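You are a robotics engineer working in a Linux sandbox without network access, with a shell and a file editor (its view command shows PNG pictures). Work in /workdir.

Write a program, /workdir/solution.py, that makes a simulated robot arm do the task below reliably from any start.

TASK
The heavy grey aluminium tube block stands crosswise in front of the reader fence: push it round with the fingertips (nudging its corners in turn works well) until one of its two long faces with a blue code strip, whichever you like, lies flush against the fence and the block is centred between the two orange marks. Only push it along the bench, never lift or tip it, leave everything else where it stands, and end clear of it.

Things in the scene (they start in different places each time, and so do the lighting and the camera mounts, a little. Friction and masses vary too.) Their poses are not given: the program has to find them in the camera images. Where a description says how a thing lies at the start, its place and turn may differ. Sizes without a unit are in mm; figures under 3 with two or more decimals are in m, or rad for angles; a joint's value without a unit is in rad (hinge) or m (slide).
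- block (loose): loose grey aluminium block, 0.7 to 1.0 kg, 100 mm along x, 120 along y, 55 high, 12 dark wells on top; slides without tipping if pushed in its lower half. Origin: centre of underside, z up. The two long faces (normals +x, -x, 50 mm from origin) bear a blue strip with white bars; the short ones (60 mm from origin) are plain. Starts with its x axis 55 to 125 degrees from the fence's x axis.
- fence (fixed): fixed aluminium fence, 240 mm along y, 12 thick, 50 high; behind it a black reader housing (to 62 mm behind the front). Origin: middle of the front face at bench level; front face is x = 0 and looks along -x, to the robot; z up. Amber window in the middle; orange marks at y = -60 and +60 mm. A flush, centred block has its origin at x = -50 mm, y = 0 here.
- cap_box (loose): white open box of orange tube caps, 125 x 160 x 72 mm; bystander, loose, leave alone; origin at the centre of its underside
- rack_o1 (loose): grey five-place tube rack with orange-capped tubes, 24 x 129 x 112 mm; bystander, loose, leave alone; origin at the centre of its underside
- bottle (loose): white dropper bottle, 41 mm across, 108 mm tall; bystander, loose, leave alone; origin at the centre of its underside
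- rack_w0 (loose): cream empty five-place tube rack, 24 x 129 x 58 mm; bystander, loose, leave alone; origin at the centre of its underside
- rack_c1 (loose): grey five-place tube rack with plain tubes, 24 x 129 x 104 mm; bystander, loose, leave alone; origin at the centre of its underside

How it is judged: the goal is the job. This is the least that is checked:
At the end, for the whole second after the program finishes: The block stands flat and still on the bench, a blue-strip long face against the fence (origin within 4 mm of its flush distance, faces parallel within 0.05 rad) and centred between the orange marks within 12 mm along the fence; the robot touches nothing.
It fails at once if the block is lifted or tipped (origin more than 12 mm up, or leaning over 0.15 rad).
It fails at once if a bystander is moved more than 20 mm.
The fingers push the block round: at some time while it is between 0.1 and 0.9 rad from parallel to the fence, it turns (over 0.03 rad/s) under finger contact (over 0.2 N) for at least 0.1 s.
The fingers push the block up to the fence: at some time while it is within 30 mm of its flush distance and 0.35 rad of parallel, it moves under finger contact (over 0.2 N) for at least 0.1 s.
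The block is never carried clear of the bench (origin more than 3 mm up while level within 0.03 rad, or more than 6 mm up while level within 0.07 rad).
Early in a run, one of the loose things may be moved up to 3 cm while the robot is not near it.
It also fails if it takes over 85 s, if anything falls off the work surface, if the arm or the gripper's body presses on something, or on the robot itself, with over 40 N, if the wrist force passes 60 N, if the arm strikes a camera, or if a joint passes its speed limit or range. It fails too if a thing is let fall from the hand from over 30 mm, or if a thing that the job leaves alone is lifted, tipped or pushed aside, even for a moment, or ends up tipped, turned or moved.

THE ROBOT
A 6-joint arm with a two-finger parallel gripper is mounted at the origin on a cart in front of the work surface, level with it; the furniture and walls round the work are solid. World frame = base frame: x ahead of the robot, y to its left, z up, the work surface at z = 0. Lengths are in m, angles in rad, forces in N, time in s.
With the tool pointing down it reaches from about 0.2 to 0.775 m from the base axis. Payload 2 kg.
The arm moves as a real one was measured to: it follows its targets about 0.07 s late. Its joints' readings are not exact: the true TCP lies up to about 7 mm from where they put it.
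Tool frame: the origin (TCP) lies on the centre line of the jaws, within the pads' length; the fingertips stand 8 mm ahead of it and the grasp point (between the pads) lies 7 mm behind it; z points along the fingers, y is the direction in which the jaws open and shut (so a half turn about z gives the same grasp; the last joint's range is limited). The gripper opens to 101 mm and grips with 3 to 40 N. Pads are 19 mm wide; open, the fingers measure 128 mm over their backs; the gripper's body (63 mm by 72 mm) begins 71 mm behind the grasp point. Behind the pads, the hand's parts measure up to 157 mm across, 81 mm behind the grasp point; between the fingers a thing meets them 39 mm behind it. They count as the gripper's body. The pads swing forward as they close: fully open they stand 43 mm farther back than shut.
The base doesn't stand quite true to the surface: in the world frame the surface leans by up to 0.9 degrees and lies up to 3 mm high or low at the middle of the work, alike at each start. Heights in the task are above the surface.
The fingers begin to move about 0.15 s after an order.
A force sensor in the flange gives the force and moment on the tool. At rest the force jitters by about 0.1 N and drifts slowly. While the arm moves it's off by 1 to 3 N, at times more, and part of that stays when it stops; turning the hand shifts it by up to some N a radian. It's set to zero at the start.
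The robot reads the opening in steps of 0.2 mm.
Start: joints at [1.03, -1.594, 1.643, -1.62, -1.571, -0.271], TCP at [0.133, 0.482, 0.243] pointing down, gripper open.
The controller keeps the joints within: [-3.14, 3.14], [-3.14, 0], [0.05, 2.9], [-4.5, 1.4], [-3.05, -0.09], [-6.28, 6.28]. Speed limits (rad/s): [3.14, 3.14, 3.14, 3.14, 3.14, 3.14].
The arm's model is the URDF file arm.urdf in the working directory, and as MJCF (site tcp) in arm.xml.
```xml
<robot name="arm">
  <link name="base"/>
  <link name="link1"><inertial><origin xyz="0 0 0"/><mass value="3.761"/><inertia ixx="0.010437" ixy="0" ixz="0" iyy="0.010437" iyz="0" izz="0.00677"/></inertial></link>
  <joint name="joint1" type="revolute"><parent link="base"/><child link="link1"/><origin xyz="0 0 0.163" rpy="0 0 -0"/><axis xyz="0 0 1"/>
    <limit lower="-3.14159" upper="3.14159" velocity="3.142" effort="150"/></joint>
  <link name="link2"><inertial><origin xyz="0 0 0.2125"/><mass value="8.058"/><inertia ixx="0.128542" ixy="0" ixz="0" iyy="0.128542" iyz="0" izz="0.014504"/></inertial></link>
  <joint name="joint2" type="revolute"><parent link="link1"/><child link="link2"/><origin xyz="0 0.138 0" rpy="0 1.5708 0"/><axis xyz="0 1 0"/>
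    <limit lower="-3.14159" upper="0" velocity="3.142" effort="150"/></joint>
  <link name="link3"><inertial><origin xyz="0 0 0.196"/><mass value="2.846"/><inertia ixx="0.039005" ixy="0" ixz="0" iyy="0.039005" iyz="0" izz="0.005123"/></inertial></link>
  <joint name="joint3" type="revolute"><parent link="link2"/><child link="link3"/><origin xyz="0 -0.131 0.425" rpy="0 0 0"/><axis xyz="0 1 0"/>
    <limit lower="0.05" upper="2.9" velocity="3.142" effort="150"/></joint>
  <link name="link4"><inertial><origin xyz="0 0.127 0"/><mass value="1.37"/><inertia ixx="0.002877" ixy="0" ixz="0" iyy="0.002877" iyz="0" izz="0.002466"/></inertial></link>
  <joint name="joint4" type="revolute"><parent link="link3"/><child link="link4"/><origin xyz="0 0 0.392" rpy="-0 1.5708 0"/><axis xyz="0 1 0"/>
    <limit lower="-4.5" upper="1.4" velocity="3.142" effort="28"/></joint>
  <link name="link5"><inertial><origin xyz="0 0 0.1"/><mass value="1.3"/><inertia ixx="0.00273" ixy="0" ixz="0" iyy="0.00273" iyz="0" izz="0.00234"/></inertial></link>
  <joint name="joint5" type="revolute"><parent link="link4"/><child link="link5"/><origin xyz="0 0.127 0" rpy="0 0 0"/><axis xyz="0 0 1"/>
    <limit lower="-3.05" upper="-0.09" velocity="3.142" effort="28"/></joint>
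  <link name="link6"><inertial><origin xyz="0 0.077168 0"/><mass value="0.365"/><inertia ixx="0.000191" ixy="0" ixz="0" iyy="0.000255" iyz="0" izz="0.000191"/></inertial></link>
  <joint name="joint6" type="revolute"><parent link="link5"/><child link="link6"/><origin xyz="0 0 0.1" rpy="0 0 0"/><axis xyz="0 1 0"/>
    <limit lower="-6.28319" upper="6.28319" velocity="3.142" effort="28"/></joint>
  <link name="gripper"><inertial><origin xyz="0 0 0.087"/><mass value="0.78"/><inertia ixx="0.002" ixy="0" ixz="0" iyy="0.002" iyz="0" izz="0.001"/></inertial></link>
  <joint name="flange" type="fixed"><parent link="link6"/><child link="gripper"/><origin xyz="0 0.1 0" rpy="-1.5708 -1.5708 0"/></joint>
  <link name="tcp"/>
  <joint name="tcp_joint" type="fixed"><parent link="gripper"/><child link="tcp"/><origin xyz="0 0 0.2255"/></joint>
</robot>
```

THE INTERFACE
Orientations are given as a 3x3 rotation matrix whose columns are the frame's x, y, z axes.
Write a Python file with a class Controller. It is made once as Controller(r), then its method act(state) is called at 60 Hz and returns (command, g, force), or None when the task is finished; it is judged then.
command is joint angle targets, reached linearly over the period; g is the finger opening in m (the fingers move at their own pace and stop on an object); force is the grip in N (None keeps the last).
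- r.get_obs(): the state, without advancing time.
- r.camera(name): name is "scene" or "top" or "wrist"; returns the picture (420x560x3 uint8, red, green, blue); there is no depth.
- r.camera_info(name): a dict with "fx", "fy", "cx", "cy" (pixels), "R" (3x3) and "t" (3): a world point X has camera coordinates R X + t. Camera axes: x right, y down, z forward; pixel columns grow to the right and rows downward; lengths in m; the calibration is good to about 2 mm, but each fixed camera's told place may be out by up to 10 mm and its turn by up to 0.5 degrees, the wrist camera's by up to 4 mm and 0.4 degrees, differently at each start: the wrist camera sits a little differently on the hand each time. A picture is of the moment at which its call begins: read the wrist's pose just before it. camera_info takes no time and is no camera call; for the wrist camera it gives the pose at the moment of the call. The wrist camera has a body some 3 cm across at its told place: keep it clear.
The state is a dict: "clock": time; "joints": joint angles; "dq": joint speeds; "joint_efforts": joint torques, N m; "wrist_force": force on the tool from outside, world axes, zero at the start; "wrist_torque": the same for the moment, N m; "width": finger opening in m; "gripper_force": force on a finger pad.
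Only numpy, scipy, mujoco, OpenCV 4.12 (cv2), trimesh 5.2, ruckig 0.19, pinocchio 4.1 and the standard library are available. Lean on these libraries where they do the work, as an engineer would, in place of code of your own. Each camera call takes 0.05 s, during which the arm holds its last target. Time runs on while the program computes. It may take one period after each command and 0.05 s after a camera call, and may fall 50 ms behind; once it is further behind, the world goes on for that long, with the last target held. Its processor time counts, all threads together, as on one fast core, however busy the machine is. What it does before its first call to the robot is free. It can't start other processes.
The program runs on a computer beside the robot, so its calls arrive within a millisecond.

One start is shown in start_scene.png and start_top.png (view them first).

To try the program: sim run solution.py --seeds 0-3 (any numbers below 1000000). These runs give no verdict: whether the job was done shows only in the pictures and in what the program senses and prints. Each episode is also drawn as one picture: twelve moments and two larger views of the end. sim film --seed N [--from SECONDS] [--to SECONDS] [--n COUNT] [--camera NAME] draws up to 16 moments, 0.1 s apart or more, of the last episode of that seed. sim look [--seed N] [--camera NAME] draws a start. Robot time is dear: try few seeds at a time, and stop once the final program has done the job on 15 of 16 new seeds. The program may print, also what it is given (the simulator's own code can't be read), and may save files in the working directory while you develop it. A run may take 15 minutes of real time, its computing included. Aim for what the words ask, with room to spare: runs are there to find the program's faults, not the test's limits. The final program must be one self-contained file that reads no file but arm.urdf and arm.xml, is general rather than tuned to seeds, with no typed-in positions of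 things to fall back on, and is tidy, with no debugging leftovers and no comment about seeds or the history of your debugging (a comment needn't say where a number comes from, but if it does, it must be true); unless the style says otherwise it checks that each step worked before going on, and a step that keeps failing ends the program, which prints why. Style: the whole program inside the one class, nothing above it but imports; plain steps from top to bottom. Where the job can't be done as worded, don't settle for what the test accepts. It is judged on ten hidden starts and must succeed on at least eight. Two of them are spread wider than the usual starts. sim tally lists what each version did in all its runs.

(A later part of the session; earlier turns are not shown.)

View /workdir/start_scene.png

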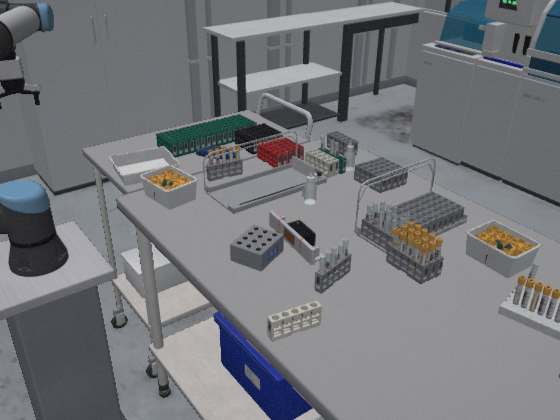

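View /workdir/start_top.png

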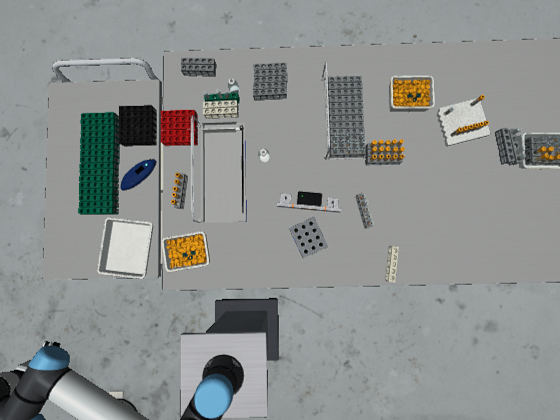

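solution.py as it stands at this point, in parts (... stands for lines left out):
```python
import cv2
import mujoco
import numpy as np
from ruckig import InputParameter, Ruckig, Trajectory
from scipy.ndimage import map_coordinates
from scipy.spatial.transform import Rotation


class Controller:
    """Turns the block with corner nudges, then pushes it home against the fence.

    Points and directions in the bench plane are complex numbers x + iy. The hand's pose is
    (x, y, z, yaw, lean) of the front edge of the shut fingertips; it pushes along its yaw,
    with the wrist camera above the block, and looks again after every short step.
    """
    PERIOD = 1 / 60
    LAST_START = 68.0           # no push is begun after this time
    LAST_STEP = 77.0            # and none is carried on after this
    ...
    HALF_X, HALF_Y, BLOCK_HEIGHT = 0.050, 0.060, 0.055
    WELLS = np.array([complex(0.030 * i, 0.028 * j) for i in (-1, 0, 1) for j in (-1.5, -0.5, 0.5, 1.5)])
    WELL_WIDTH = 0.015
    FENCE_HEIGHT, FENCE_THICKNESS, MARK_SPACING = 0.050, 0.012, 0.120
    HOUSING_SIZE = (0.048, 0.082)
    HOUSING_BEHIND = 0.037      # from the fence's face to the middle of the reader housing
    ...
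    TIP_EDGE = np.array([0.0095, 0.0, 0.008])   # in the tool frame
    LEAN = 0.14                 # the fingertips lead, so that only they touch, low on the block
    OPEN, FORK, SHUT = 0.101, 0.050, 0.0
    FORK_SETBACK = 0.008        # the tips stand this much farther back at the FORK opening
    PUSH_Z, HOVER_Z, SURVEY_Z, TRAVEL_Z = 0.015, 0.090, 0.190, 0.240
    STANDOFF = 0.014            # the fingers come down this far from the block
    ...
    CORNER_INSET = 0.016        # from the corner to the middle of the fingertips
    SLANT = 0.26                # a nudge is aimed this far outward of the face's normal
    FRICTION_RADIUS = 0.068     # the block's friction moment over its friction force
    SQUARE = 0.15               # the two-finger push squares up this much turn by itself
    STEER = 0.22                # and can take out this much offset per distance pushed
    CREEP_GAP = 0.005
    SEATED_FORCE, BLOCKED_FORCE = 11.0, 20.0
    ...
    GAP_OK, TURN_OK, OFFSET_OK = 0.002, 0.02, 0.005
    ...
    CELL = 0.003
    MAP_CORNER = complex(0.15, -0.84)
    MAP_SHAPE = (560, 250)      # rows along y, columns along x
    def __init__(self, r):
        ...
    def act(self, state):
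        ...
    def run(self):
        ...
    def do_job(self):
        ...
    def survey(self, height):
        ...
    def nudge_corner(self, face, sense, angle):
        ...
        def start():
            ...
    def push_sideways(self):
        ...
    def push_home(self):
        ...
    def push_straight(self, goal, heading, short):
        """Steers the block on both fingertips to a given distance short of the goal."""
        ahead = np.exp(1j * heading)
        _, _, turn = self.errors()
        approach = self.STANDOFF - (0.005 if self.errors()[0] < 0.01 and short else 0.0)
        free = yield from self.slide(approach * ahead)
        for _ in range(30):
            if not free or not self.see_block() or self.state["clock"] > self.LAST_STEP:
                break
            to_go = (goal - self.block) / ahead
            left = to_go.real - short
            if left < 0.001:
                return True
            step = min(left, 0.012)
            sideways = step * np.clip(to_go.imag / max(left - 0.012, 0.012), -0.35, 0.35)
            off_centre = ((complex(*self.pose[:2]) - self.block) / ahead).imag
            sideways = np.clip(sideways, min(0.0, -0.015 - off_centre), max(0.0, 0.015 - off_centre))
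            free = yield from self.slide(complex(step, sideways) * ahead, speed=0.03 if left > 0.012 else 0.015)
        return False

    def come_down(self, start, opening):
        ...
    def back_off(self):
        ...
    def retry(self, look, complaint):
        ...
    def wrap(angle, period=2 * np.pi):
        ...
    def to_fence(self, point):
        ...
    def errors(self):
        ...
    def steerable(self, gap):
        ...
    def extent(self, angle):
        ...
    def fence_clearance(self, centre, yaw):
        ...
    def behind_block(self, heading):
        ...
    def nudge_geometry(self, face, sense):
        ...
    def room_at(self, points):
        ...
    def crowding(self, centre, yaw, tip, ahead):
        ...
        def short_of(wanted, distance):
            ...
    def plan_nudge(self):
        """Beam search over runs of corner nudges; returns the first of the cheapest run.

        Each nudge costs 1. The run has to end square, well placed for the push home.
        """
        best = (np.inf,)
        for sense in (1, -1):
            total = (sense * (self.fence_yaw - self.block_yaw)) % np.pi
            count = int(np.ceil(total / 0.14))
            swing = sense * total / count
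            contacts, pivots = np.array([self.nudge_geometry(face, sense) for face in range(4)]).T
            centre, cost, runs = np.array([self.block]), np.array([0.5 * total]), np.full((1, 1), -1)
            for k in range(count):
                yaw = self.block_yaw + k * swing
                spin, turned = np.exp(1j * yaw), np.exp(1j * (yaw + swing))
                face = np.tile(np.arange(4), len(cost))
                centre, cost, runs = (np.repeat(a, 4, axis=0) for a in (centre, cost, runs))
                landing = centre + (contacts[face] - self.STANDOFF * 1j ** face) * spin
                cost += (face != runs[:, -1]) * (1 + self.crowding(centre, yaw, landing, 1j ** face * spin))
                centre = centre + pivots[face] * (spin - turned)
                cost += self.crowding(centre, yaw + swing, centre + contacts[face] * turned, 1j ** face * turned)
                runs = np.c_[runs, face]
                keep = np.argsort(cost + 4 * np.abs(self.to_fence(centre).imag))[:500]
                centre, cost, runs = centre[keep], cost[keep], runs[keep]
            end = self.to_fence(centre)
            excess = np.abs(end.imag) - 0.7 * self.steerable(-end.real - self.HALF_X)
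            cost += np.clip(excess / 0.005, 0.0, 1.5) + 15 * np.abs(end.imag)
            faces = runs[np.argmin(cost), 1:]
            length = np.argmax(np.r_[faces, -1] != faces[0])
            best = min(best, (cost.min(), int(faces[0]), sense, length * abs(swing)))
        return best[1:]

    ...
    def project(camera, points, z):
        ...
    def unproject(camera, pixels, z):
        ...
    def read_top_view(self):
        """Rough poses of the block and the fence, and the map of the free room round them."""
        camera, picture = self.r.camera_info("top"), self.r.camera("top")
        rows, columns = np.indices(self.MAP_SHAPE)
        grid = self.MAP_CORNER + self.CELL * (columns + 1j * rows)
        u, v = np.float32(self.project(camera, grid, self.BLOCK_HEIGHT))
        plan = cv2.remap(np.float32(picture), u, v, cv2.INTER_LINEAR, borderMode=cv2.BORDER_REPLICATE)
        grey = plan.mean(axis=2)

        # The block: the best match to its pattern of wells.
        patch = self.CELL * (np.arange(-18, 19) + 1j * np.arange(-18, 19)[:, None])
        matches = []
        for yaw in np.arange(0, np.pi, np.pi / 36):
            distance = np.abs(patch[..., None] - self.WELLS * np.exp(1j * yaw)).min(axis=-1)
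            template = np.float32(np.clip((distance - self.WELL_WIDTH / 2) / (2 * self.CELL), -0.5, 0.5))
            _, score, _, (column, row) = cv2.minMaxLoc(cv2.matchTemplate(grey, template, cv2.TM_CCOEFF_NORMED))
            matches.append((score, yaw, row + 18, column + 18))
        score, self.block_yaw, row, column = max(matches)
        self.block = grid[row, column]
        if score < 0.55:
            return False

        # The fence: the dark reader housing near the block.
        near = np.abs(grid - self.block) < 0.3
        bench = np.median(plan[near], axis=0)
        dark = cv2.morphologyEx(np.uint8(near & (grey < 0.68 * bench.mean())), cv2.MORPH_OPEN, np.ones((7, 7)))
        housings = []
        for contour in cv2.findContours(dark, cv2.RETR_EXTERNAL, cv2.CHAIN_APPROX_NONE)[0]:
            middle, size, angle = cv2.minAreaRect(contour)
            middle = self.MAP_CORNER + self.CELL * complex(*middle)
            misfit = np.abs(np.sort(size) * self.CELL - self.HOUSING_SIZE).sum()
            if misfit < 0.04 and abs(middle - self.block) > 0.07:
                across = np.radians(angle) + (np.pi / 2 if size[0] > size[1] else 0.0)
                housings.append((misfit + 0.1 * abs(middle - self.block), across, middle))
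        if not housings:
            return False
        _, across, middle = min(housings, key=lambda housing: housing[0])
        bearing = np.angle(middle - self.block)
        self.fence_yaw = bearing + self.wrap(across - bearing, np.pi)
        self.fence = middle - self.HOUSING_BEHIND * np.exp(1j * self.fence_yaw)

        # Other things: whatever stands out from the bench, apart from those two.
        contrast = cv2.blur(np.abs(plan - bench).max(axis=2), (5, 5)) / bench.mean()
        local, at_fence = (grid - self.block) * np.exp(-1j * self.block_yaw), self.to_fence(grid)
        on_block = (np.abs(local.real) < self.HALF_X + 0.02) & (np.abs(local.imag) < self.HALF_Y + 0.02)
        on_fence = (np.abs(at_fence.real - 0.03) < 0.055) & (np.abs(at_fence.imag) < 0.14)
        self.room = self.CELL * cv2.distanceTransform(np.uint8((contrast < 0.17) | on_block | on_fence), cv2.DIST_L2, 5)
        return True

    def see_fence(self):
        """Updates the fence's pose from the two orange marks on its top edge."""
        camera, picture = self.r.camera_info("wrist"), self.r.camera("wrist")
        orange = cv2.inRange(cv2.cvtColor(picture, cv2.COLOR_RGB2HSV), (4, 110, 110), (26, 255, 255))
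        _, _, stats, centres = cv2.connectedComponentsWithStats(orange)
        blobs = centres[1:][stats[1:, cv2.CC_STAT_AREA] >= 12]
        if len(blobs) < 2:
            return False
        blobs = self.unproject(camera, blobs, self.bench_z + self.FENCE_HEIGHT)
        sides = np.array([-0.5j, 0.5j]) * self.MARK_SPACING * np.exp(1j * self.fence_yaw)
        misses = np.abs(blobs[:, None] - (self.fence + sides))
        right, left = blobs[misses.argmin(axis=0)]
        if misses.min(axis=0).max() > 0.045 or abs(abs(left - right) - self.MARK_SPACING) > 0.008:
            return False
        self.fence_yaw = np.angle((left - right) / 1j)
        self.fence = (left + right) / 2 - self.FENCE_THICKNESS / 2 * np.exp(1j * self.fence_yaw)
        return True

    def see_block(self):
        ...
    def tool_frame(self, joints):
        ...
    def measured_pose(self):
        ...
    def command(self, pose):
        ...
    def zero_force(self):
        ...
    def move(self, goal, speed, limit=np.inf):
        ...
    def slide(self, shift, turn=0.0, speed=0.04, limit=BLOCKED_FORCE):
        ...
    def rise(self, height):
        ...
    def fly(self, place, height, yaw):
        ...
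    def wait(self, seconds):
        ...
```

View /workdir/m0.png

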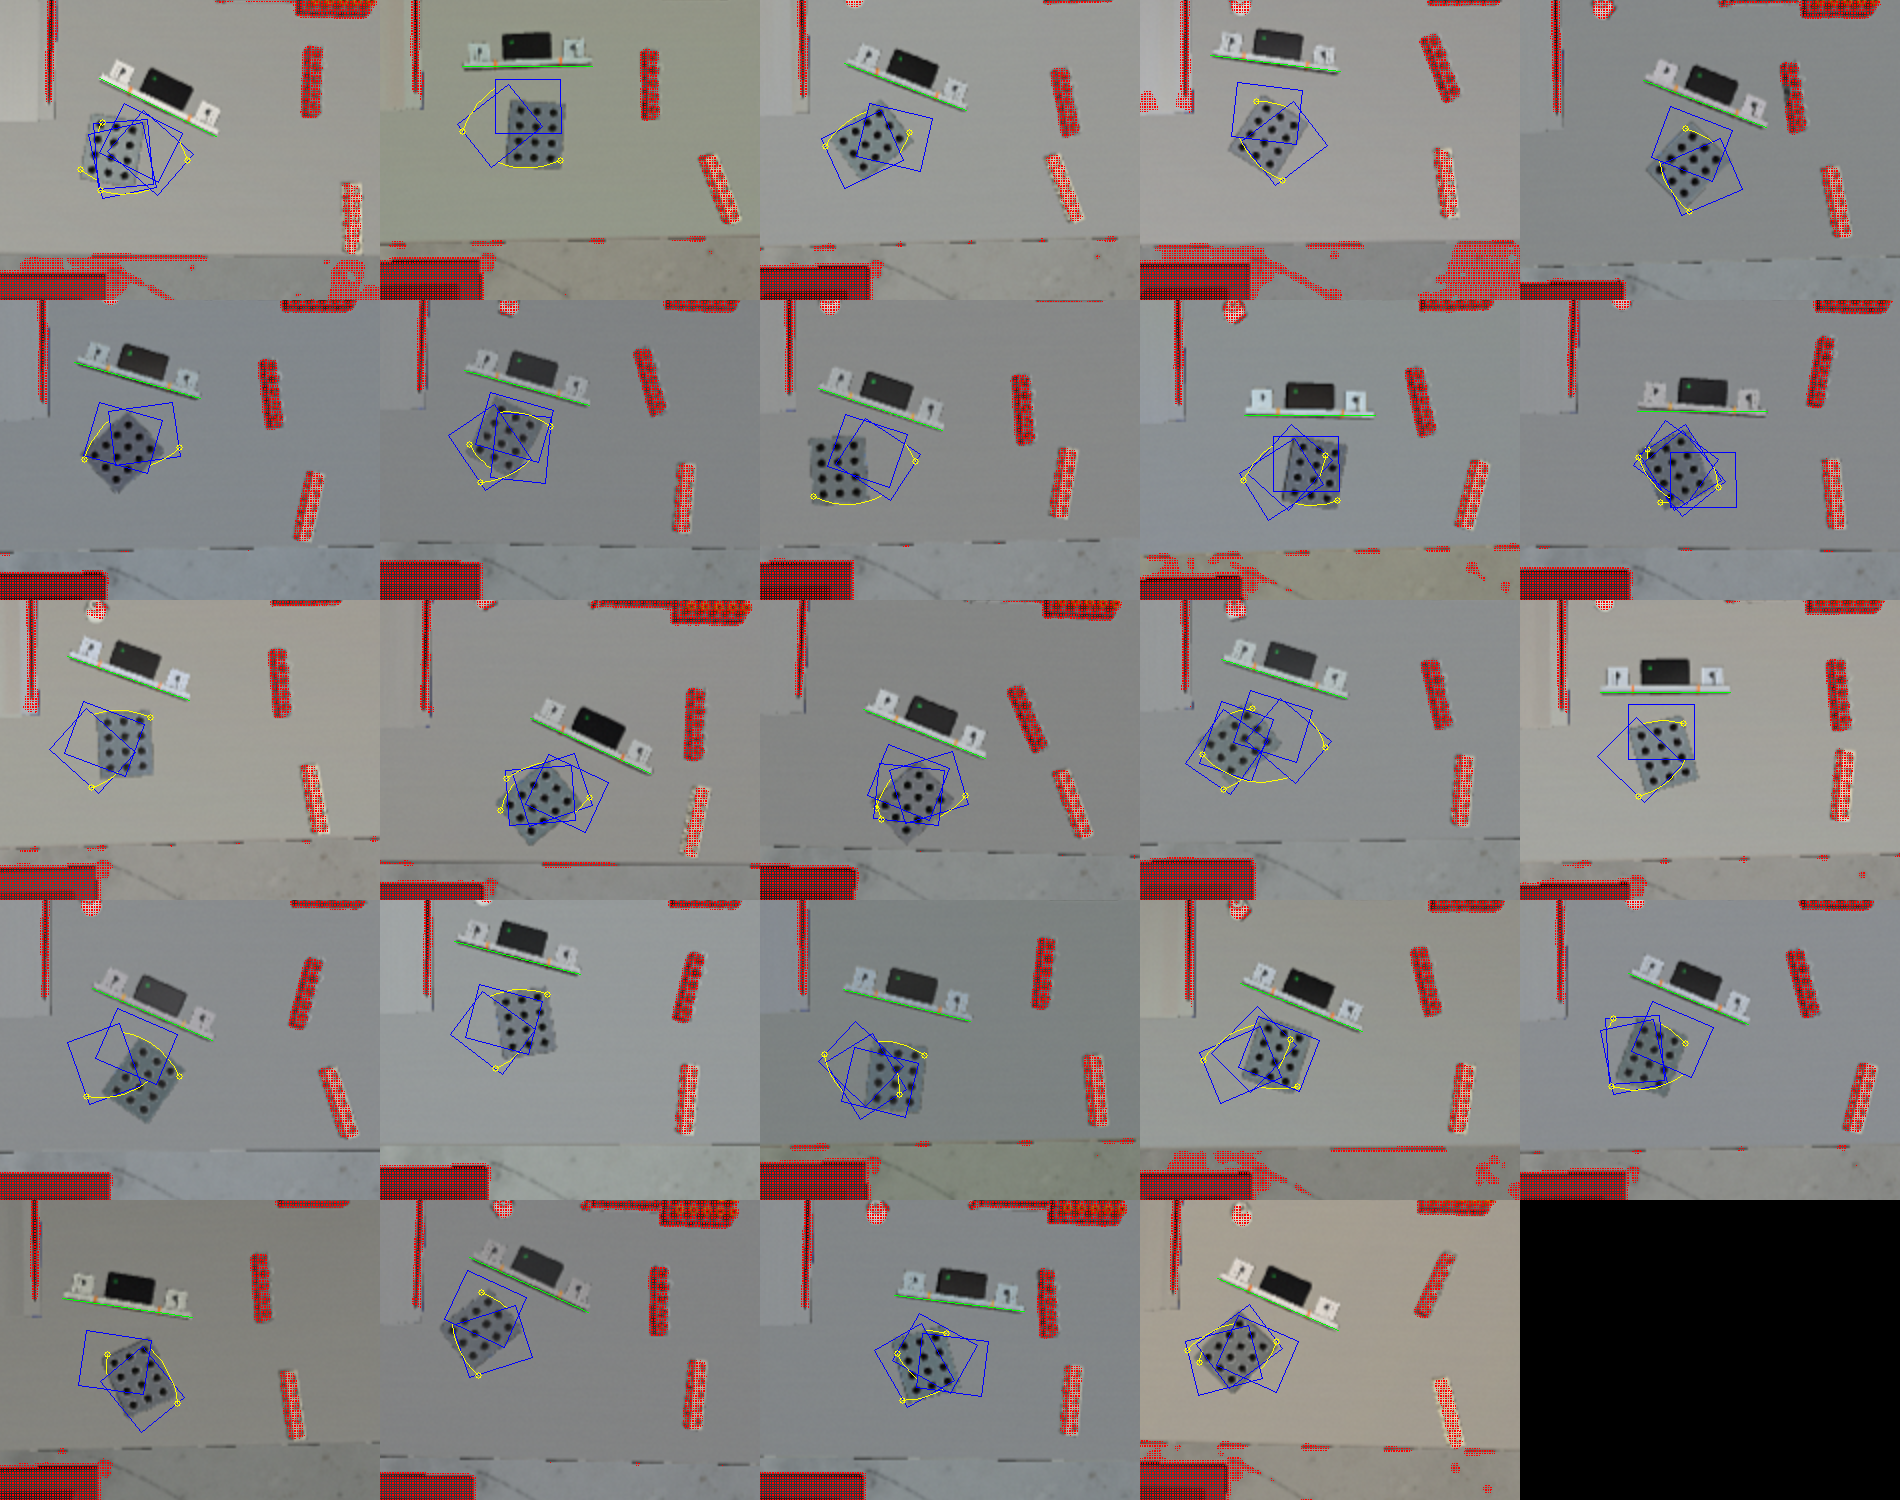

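```bash
cd /workdir; python3 - <<'E'
s=open('solution.py').read()
old=s[s.index("        # Other things: whatever"):s.index("    def see_fence")]
new='''        # Other things: whatever stands out from the bench, apart from those two. Faint outlines
        # are ignored on the robot's side of the block, where they are the bench's edge and the floor.
        contrast = cv2.blur(np.abs(plan - bench).max(axis=2), (5, 5)) / bench.mean()
        outline = np.hypot(*np.gradient(cv2.GaussianBlur(grey, (0, 0), 1.2))) / bench.mean()
        things = (contrast > 0.17) | ((outline > 0.012) & (grid.real > self.block.real - self.HALF_X))
        local, at_fence = (grid - self.block) * np.exp(-1j * self.block_yaw), self.to_fence(grid)
        things &= (np.abs(local.real) > self.HALF_X + 0.025) | (np.abs(local.imag) > self.HALF_Y + 0.025)
        things &= (np.abs(at_fence.real - 0.03) > 0.065) | (np.abs(at_fence.imag) > 0.145)
        self.room = self.CELL * cv2.distanceTransform(np.uint8(~things), cv2.DIST_L2, 5)
        return True

'''
s=s.replace(old,new)
s=s.replace('''            cost += np.clip(excess / 0.005, 0.0, 1.5) + 15 * np.abs(end.imag)
''','''            inward = -1j * np.sign(end.imag) * np.exp(1j * self.fence_yaw)
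            side_push = 1.5 + self.crowding(centre, self.fence_yaw, centre - 0.09 * inward, inward)
            cost += np.clip(excess / 0.008, 0.0, 1.0) * side_push + 15 * np.abs(end.imag)
''')
s=s.replace('''        _, _, turn = self.errors()
        approach = self.STANDOFF - (0.005 if self.errors()[0] < 0.01 and short else 0.0)
        free = yield from self.slide(approach * ahead)
''','''        free = yield from self.slide((self.STANDOFF - short) * ahead)
''')
open('solution.py','w').write(s)
E
cat > dev/mk.py <<'E'
# builds an instrumented copy of solution.py
s=open('solution.py').read()
s=s.replace('class Controller:','class Base:')
s+='''
import pickle,time
class Rec:
    def __init__(s,r): s.r=r; s.pics=[]
    def get_obs(s): return s.r.get_obs()
    def camera_info(s,n): return s.r.camera_info(n)
    def camera(s,n):
        o=s.r.get_obs(); c=s.r.camera_info(n); im=s.r.camera(n); s.pics.append((n,o,c,im)); return im
class Controller(Base):
    def __init__(s,r):
        s.log=[]; s.seen=[]; super().__init__(Rec(r))
    def see_block(s):
        ok=super().see_block(); s.seen.append((s.state['clock'],ok,s.block,s.block_yaw,s.bench_z,s.measured_pose(),s.errors(),s.state['wrist_force']-s.force_zero))
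        if not ok: print('   no block at',s.state['clock'])
        return ok
    def nudge_corner(s,f,sn,a):
        b,y=s.block,s.block_yaw; ok=yield from super().nudge_corner(f,sn,a)
        d=s.block_yaw-y; pv=(s.block-b)/np.exp(1j*y)/(1-np.exp(1j*d)); p0=s.nudge_geometry(f,sn)[1]
        print('   nudge',f,sn,'%.2f got %.2f pivot ratio %.2f angle %.2f'%(a,sn*d,abs(pv/p0),sn*np.angle(pv/p0)),ok)
        return ok
    def act(s,st):
        s.log.append((st,s.pose.copy())); c=super().act(st)
        if c is None: pickle.dump((s.r.pics,s.log,s.seen),open('dev/log_%d.pkl'%(time.time()*1000),'wb'))
        return c
'''
open('dev/inst.py','w').write(s)
E
python3 dev/t_top.py | head -48 | cut -c1-150 | awk 'NR%3==0'; python3 dev/mk.py; sim run dev/inst.py --seeds 0-1
```

View /workdir/m1.png

```text
2 0.09 0.13 [0.061 0.023 1.065] [(2, -1, 0.4), (3, -1, 0.27), (1, -1, 0.4)] [0.074 0.01  0.   ] 
5 0.09 0.07 [ 0.084 -0.008  0.976] [(2, -1, 0.28), (0, -1, 0.7)] [0.048 0.004 0.   ] 
8 0.10 0.12 [ 0.053 -0.008  1.396] [(0, -1, 0.56), (1, -1, 0.28), (3, -1, 0.56)] [0.038 0.008 0.   ] 
11 0.09 0.13 [0.085 0.042 1.135] [(3, -1, 0.38), (1, -1, 0.25), (3, -1, 0.5)] [0.046 0.003 0.   ] 
14 0.09 0.13 [ 0.063  0.004 -1.309] [(2, 1, 0.13), (0, 1, 0.52), (2, 1, 0.65)] [0.034 0.004 0.   ] 
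17 0.09 0.12 [ 0.082 -0.011 -1.413] [(0, 1, 0.13), (2, 1, 0.51), (3, 1, 0.64)] [ 0.031  0.005 -0.128] 
20 0.08 0.08 [ 0.072 -0.038 -0.993] [(1, 1, 0.25), (3, 1, 0.74)] [0.052 0.008 0.   ] 
23 0.09 0.11 [0.061 0.037 1.19 ] [(2, -1, 0.4), (3, -1, 0.53), (1, -1, 0.26)] [ 0.045 -0.006  0.   ] 
26 0.09 0.11 [0.054 0.017 1.047] [(0, -1, 0.26), (1, -1, 0.26), (3, -1, 0.52)] [0.041 0.009 0.   ] 
29 0.09 0.07 [ 0.081 -0.052  1.456] [(2, -1, 0.26), (0, -1, 1.19)] [ 0.02  -0.003  0.   ] 
32 0.09 0.11 [ 0.061  0.045 -1.372] [(2, 1, 0.27), (0, 1, 0.27), (2, 1, 0.82)] [0.015 0.002 0.   ] 
35 0.09 0.07 [ 0.086 -0.054 -1.047] [(0, 1, 0.39), (3, 1, 0.52)] [ 0.07   0.015 -0.131] 
38 0.09 0.12 [ 0.055 -0.03   1.396] [(0, -1, 0.56), (1, -1, 0.42), (3, -1, 0.42)] [0.06  0.005 0.   ] 
41 0.10 0.15 [ 0.052 -0.008 -1.484] [(0, -1, 0.28), (2, -1, 0.69), (0, -1, 0.69)] [ 0.026 -0.007  0.   ] side
44 0.09 0.07 [0.084 0.028 1.396] [(2, 1, 1.07), (3, 1, 0.67)] [ 0.04  -0.004  0.   ] 
47 0.09 0.14 [ 0.053 -0.017 -1.125] [(2, 1, 0.25), (1, 1, 0.25), (3, 1, 0.62)] [0.035 0.    0.   ] 
seed 0: ran (43.29 s, 0.09 s of it while the program computed)
  peaks (forces smoothed over 0.04 s; joint_speed as a share of its limit): {'wrist_N': 12.43, 'joint_speed': 0.68}
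  printed:
      4.0 s: gap 57.3 mm, offset 41.9 mm, turn -1.301 rad
       nudge 2 1 0.52 got 0.53 pivot ratio 0.63 angle 0.10 True
     11.3 s: gap 47.2 mm, offset 16.3 mm, turn -0.770 rad
       nudge 2 1 0.26 got 0.26 pivot ratio 0.64 angle 0.09 True
     15.9 s: gap 37.4 mm, offset 6.1 mm, turn -0.506 rad
       nudge 1 1 0.13 got 0.13 pivot ratio 0.31 angle -0.01 True
     21.0 s: gap 39.9 mm, offset 3.2 mm, turn -0.377 rad
       nudge 2 1 0.38 got 0.40 pivot ratio 0.67 angle -0.08 True
     27.8 s: gap 20.4 mm, offset -8.0 mm, turn 0.025 rad
     33.6 s: gap 18.5 mm, offset 0.5 mm, turn 0.002 rad
     41.6 s: gap -0.1 mm, offset 2.1 mm, turn 0.008 rad
    Done: the block is flush and centred.
seed 1: ran (32.39 s, 0.06 s of it while the program computed)
  peaks (forces smoothed over 0.04 s; joint_speed as a share of its limit): {'wrist_N': 11.52, 'joint_speed': 0.65}
  printed:
      3.9 s: gap 77.4 mm, offset -8.0 mm, turn 1.463 rad
       nudge 2 -1 0.53 got 0.53 pivot ratio 0.71 angle 0.01 True
     11.6 s: gap 81.3 mm, offset -38.7 mm, turn 0.937 rad
       nudge 0 -1 0.80 got 0.80 pivot ratio 0.61 angle 0.04 True
     21.8 s: gap 52.4 mm, offset -11.3 mm, turn 0.137 rad
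     30.7 s: gap -0.1 mm, offset 1.3 mm, turn 0.001 rad
    Done: the block is flush and centred.
seed 0 drawn, picture: /workdir/pics/film_4_0.png
seed 1 drawn, picture: /workdir/pics/film_4_1.png
2 run
```

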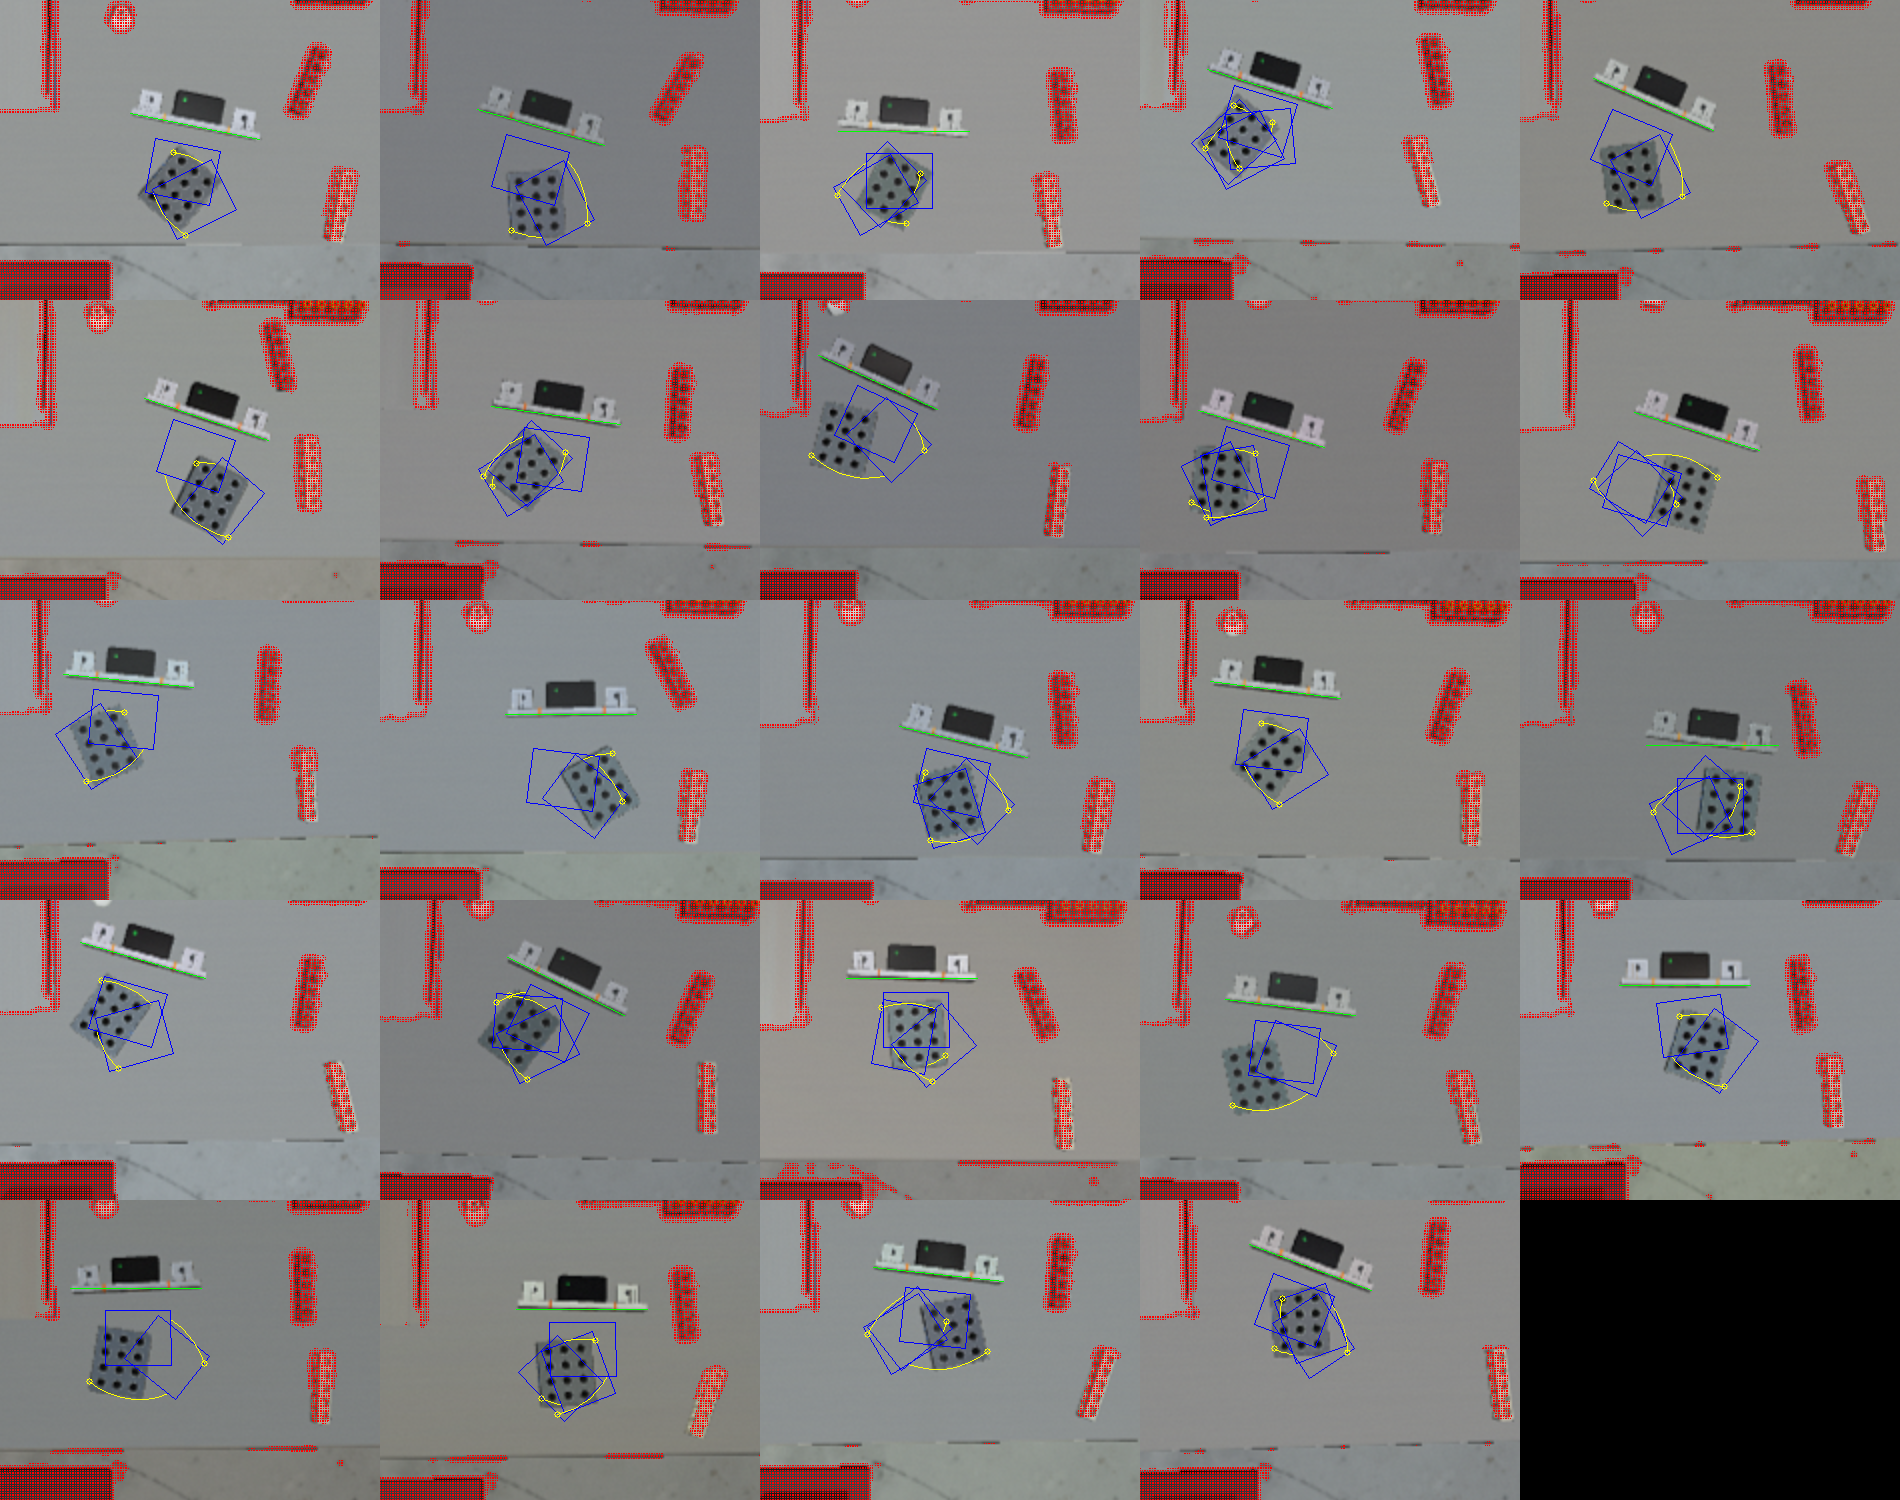

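View /workdir/pics/film_4_0.png

```bash
cd /workdir; cat > dev/l.py <<'E'
import pickle,glob,sys,numpy as np
np.set_printoptions(precision=1,suppress=True,linewidth=160)
f=sorted(glob.glob('dev/log_*'))[int(sys.argv[1])]
P,L,S=pickle.load(open(f,'rb'))
for t,ok,b,y,z,h,e,F in S:
    a=np.exp(1j*h[3]);k=np.round((h[3]-y)/(np.pi/2));n=np.exp(1j*(y+k*np.pi/2));rel=(complex(*h[:2])-b)/n*1e3
    print('%5.2f %d gap %6.1f off %6.1f turn %6.3f bz %4.1f | hand rel %6.1f %6.1f z %5.1f askew %6.3f'%(t,ok,e[0]*1e3,e[1]*1e3,e[2],z*1e3,rel.real,rel.imag,(h[2]-z)*1e3,h[3]-y-k*np.pi/2),F)
E
python3 dev/l.py 0; python3 dev/l.py 1
```

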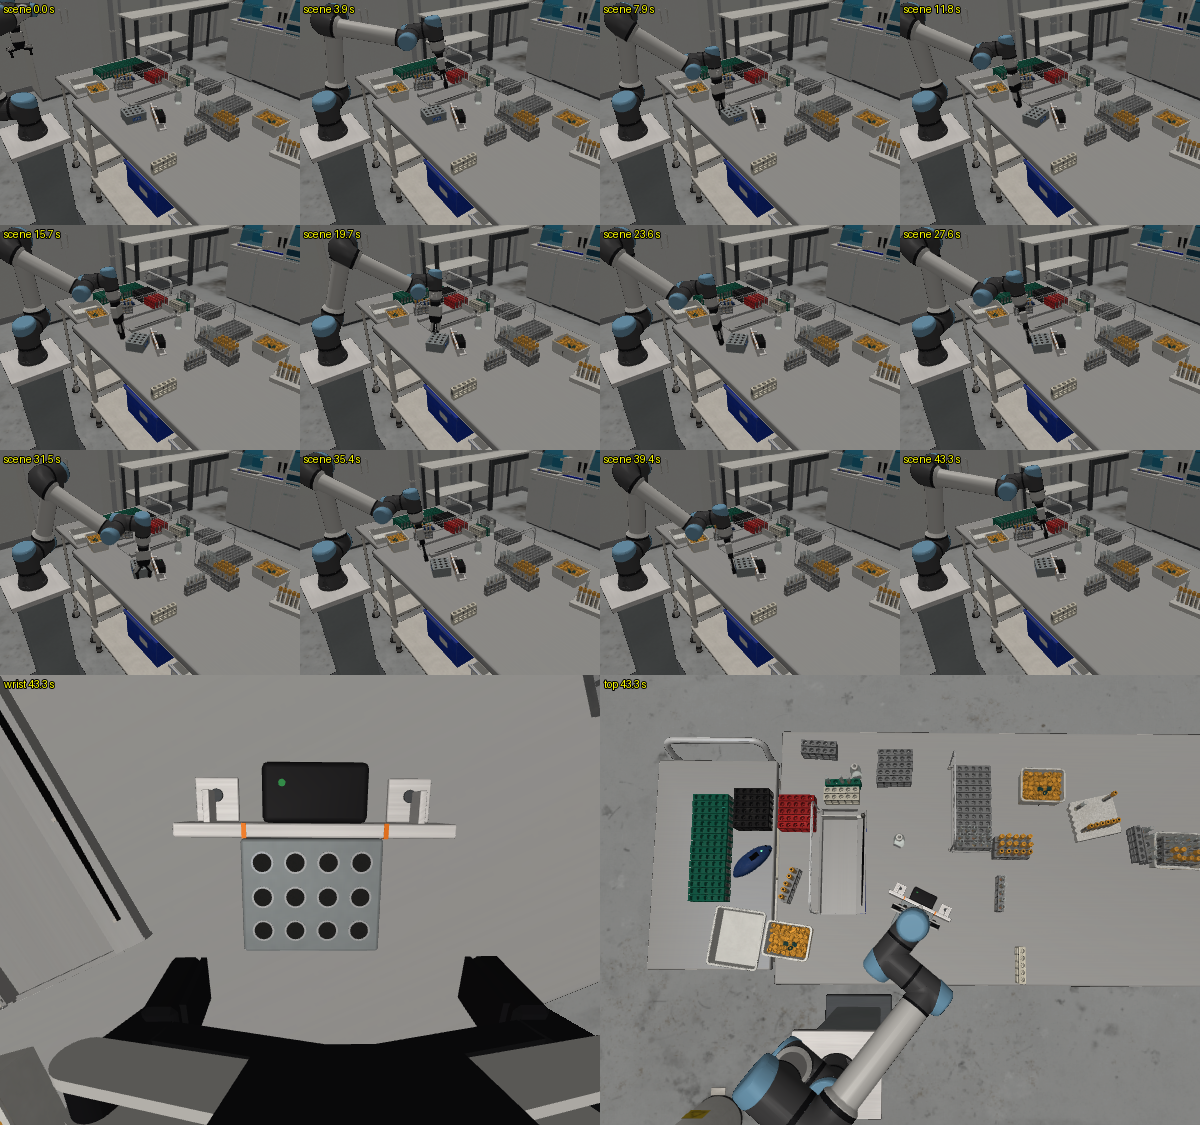

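```text
 3.22 1 gap   77.0 off   -7.3 turn  1.462 bz  5.2 | hand rel   89.1   32.4 z 234.7 askew  0.095 [-3.8  1.  -0.4]
 3.93 1 gap   77.4 off   -8.0 turn  1.463 bz  5.1 | hand rel  100.6   18.7 z 189.9 askew  0.109 [-0.7 -0.1  0.3]
 5.53 1 gap   73.9 off   -9.6 turn  1.462 bz  4.3 | hand rel  -65.4   40.2 z  90.8 askew  0.001 [0.6 4.2 0.5]
 8.10 1 gap   74.6 off  -16.5 turn  1.337 bz  4.3 | hand rel  -49.3   45.1 z  14.9 askew  0.019 [-0.5  1.1  0.4]
 8.88 1 gap   76.0 off  -24.3 turn  1.204 bz  4.3 | hand rel  -49.4   45.1 z  14.9 askew  0.029 [-0.1  0.9 -0. ]
 9.70 1 gap   78.5 off  -31.8 turn  1.072 bz  4.3 | hand rel  -49.4   45.1 z  14.9 askew  0.030 [1.4 1.6 0.2]
10.53 1 gap   81.9 off  -38.9 turn  0.940 bz  4.3 | hand rel  -49.4   45.1 z  14.9 askew  0.031 [ 1.7  1.9 -0.7]
11.57 1 gap   81.3 off  -38.7 turn  0.937 bz  4.3 | hand rel  -56.6   44.9 z  89.9 askew  0.030 [ 1.1  0.4 -0.7]
13.98 1 gap   87.1 off  -40.6 turn  0.937 bz  5.4 | hand rel  -59.1   40.4 z  88.9 askew -0.000 [ 1.5 -6.1 -0. ]
16.57 1 gap   83.6 off  -34.7 turn  0.809 bz  5.3 | hand rel  -49.4   44.2 z  15.2 askew  0.022 [-1.7 -0.5 -1.5]
17.37 1 gap   78.7 off  -28.5 turn  0.673 bz  5.2 | hand rel  -49.4   44.2 z  15.1 askew  0.032 [-0.9 -0.9 -2.3]
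18.20 1 gap   73.2 off  -23.0 turn  0.539 bz  5.2 | hand rel  -49.4   44.2 z  15.1 askew  0.034 [-1.7 -0.9 -0.5]
19.03 1 gap   66.9 off  -18.3 turn  0.406 bz  5.2 | hand rel  -49.4   44.2 z  15.1 askew  0.034 [-3.3 -0.8 -1.3]
19.88 1 gap   60.0 off  -14.5 turn  0.271 bz  5.2 | hand rel  -49.4   44.2 z  15.1 askew  0.033 [-3.  -0.5 -1.9]
20.72 1 gap   52.8 off  -11.6 turn  0.140 bz  5.1 | hand rel  -49.4   44.2 z  15.1 askew  0.033 [-3.9 -0.2 -0.8]
21.75 1 gap   52.4 off  -11.3 turn  0.137 bz  5.3 | hand rel  -57.3   43.4 z  89.5 askew  0.032 [-2.7  0.8 -0.3]
22.35 1 gap   51.9 off  -11.3 turn  0.135 bz  5.4 | hand rel  -71.6    9.8 z  89.9 askew -0.134 [-0.6  0.4  0.3]
24.12 1 gap   52.2 off  -11.4 turn  0.136 bz  5.5 | hand rel  -62.2    8.7 z   6.9 askew -0.136 [-0.5 -0.1 -0.4]
24.70 1 gap   50.2 off  -11.6 turn  0.111 bz  5.4 | hand rel  -52.0    9.9 z   6.9 askew -0.111 [-1.8  1.3  0.5]
25.28 1 gap   42.8 off  -12.9 turn  0.008 bz  5.4 | hand rel  -48.2   10.0 z   6.9 askew -0.008 [-1.2  0.8  0.4]
25.87 1 gap   31.0 off   -9.2 turn  0.001 bz  5.3 | hand rel  -48.1   10.0 z   7.0 askew -0.001 [-1.9  0.3 -0.8]
26.45 1 gap   19.0 off   -5.0 turn  0.001 bz  5.3 | hand rel  -48.1   10.0 z   7.0 askew -0.001 [-2.2 -0.8 -1. ]
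27.03 1 gap    7.0 off   -0.8 turn  0.001 bz  5.2 | hand rel  -48.1   10.0 z   7.0 askew -0.001 [-1.8  0.5 -1. ]
27.30 1 gap    5.0 off   -0.4 turn  0.002 bz  5.2 | hand rel  -48.1   10.0 z   7.0 askew -0.002 [-2.1 -0.  -1.4]
29.65 1 gap    0.4 off    0.0 turn  0.001 bz  5.2 | hand rel  -54.8    9.4 z  89.7 askew -0.001 [-0.6 -0.3  0.2]
30.68 1 gap   -0.1 off    1.3 turn  0.001 bz  4.9 | hand rel   25.1   -1.5 z 190.3 askew -0.002 [ 0.   0.8 -0.9]
 3.26 1 gap   56.9 off   41.4 turn -1.296 bz  6.1 | hand rel   70.3  -59.0 z 233.7 askew -0.288 [ 3.3 -6.3  0.5]
 3.96 1 gap   57.3 off   41.9 turn -1.301 bz  6.0 | hand rel   67.8  -61.6 z 190.0 askew -0.275 [-0.1 -0.2  0.4]
 5.34 1 gap   57.9 off   43.3 turn -1.303 bz  5.8 | hand rel  -62.4  -43.9 z  90.2 askew  0.003 [-4.5 -3.1 -0.5]
 7.84 1 gap   57.3 off   36.7 turn -1.180 bz  5.9 | hand rel  -48.8  -44.1 z  14.9 askew -0.017 [1.5 0.6 0.6]
 8.62 1 gap   55.0 off   29.2 turn -1.042 bz  6.0 | hand rel  -48.8  -44.1 z  14.8 askew -0.032 [ 1.4 -0.1  0.3]
 9.46 1 gap   51.8 off   22.2 turn -0.908 bz  6.2 | hand rel  -48.8  -44.1 z  14.6 askew -0.034 [1.7 0.6 1.2]
10.31 1 gap   47.7 off   15.5 turn -0.773 bz  6.2 | hand rel  -48.8  -44.1 z  14.6 askew -0.035 [2.6 0.5 1.1]
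11.34 1 gap   47.2 off   16.3 turn -0.770 bz  6.3 | hand rel  -56.2  -44.7 z  89.6 askew -0.035 [ 2.   0.1 -0.5]
11.72 1 gap   47.2 off   16.2 turn -0.770 bz  6.3 | hand rel  -64.0  -44.0 z  90.0 askew -0.000 [ 1.2 -0.6  0.5]
14.11 1 gap   43.6 off   10.7 turn -0.646 bz  6.3 | hand rel  -48.7  -43.8 z  15.0 askew -0.018 [-0.3  2.2  0.7]
14.89 1 gap   37.9 off    5.3 turn -0.509 bz  6.4 | hand rel  -48.8  -43.8 z  14.9 askew -0.032 [0.4 1.9 0.6]
15.93 1 gap   37.4 off    6.1 turn -0.506 bz  6.5 | hand rel  -56.2  -44.4 z  89.6 askew -0.032 [ 0.9  2.1 -0.9]
17.44 1 gap   36.0 off    9.5 turn -0.507 bz  5.2 | hand rel  -70.3  -33.6 z  91.2 askew  0.002 [-7.1 -1.3  0.2]
19.99 1 gap   40.5 off    3.0 turn -0.382 bz  5.3 | hand rel  -58.8  -34.6 z  15.0 askew -0.018 [1.8 0.  0.4]
21.02 1 gap   39.9 off    3.2 turn -0.377 bz  4.8 | hand rel  -66.1  -34.7 z  90.2 askew -0.020 [ 0.2 -0.3  0.5]
22.57 1 gap   41.0 off   -0.6 turn -0.377 bz  6.6 | hand rel  -64.4  -40.1 z  88.2 askew -0.001 [ 7.3  0.1 -0.7]
25.14 1 gap   35.6 off   -4.2 turn -0.251 bz  6.5 | hand rel  -48.6  -43.8 z  15.0 askew -0.020 [0.1 0.8 0.5]
25.94 1 gap   28.2 off   -7.0 turn -0.112 bz  6.5 | hand rel  -48.7  -43.8 z  15.1 askew -0.034 [0.7 1.3 0.7]
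26.77 1 gap   20.7 off   -8.7 turn  0.022 bz  6.5 | hand rel  -48.8  -43.8 z  15.1 askew -0.036 [0.4 1.6 0.3]
27.81 1 gap   20.4 off   -8.0 turn  0.025 bz  6.5 | hand rel  -56.5  -44.5 z  89.7 askew -0.035 [1.2 1.1 0.9]
29.34 1 gap   16.9 off   -8.8 turn  0.025 bz  5.6 | hand rel  -74.3    5.3 z  90.8 askew -0.026 [-2.6  6.8 -0.8]
31.32 1 gap   16.7 off   -9.0 turn  0.025 bz  5.6 | hand rel  -61.7    1.7 z   7.0 askew -0.025 [ 0.5 -0.1 -1.1]
32.08 1 gap   17.1 off   -4.1 turn  0.002 bz  5.6 | hand rel  -57.6    2.5 z   7.0 askew -0.002 [ 0.2 -1.7 -1.1]
32.49 1 gap   18.3 off    0.1 turn  0.002 bz  5.6 | hand rel  -57.6    2.5 z   7.0 askew -0.002 [-0.4 -1.1 -1.8]
33.56 1 gap   18.5 off    0.5 turn  0.002 bz  4.8 | hand rel  -65.5    2.1 z  90.3 askew -0.002 [ 0.4 -0.6 -0.7]
35.09 1 gap   22.2 off    1.6 turn  0.003 bz  6.0 | hand rel  -60.4   -0.9 z  88.9 askew -0.002 [ 3.  -6.  -0.6]
36.98 1 gap   22.5 off    0.7 turn  0.003 bz  5.8 | hand rel  -55.4    1.0 z   7.2 askew -0.003 [ 0.5  0.1 -0. ]
37.54 1 gap   18.4 off    0.5 turn  0.003 bz  5.8 | hand rel  -47.5    0.5 z   7.2 askew -0.003 [-0.9  0.2  0.6]
38.11 1 gap    6.4 off   -0.0 turn  0.003 bz  5.7 | hand rel  -47.5    0.5 z   7.2 askew -0.003 [-1.4  0.4  0.7]
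38.33 1 gap    5.1 off   -0.0 turn  0.003 bz  5.8 | hand rel  -47.5    0.5 z   7.2 askew -0.003 [-0.6  0.9  0.9]
40.61 1 gap    0.5 off    0.8 turn -0.001 bz  5.8 | hand rel  -54.3   -0.6 z  89.6 askew  0.001 [ 0.7  0.6 -0.4]
41.64 1 gap   -0.1 off    2.1 turn  0.008 bz  5.8 | hand rel   25.4   -2.6 z 190.0 askew  0.000 [-1.1 -0.  -0.1]
```

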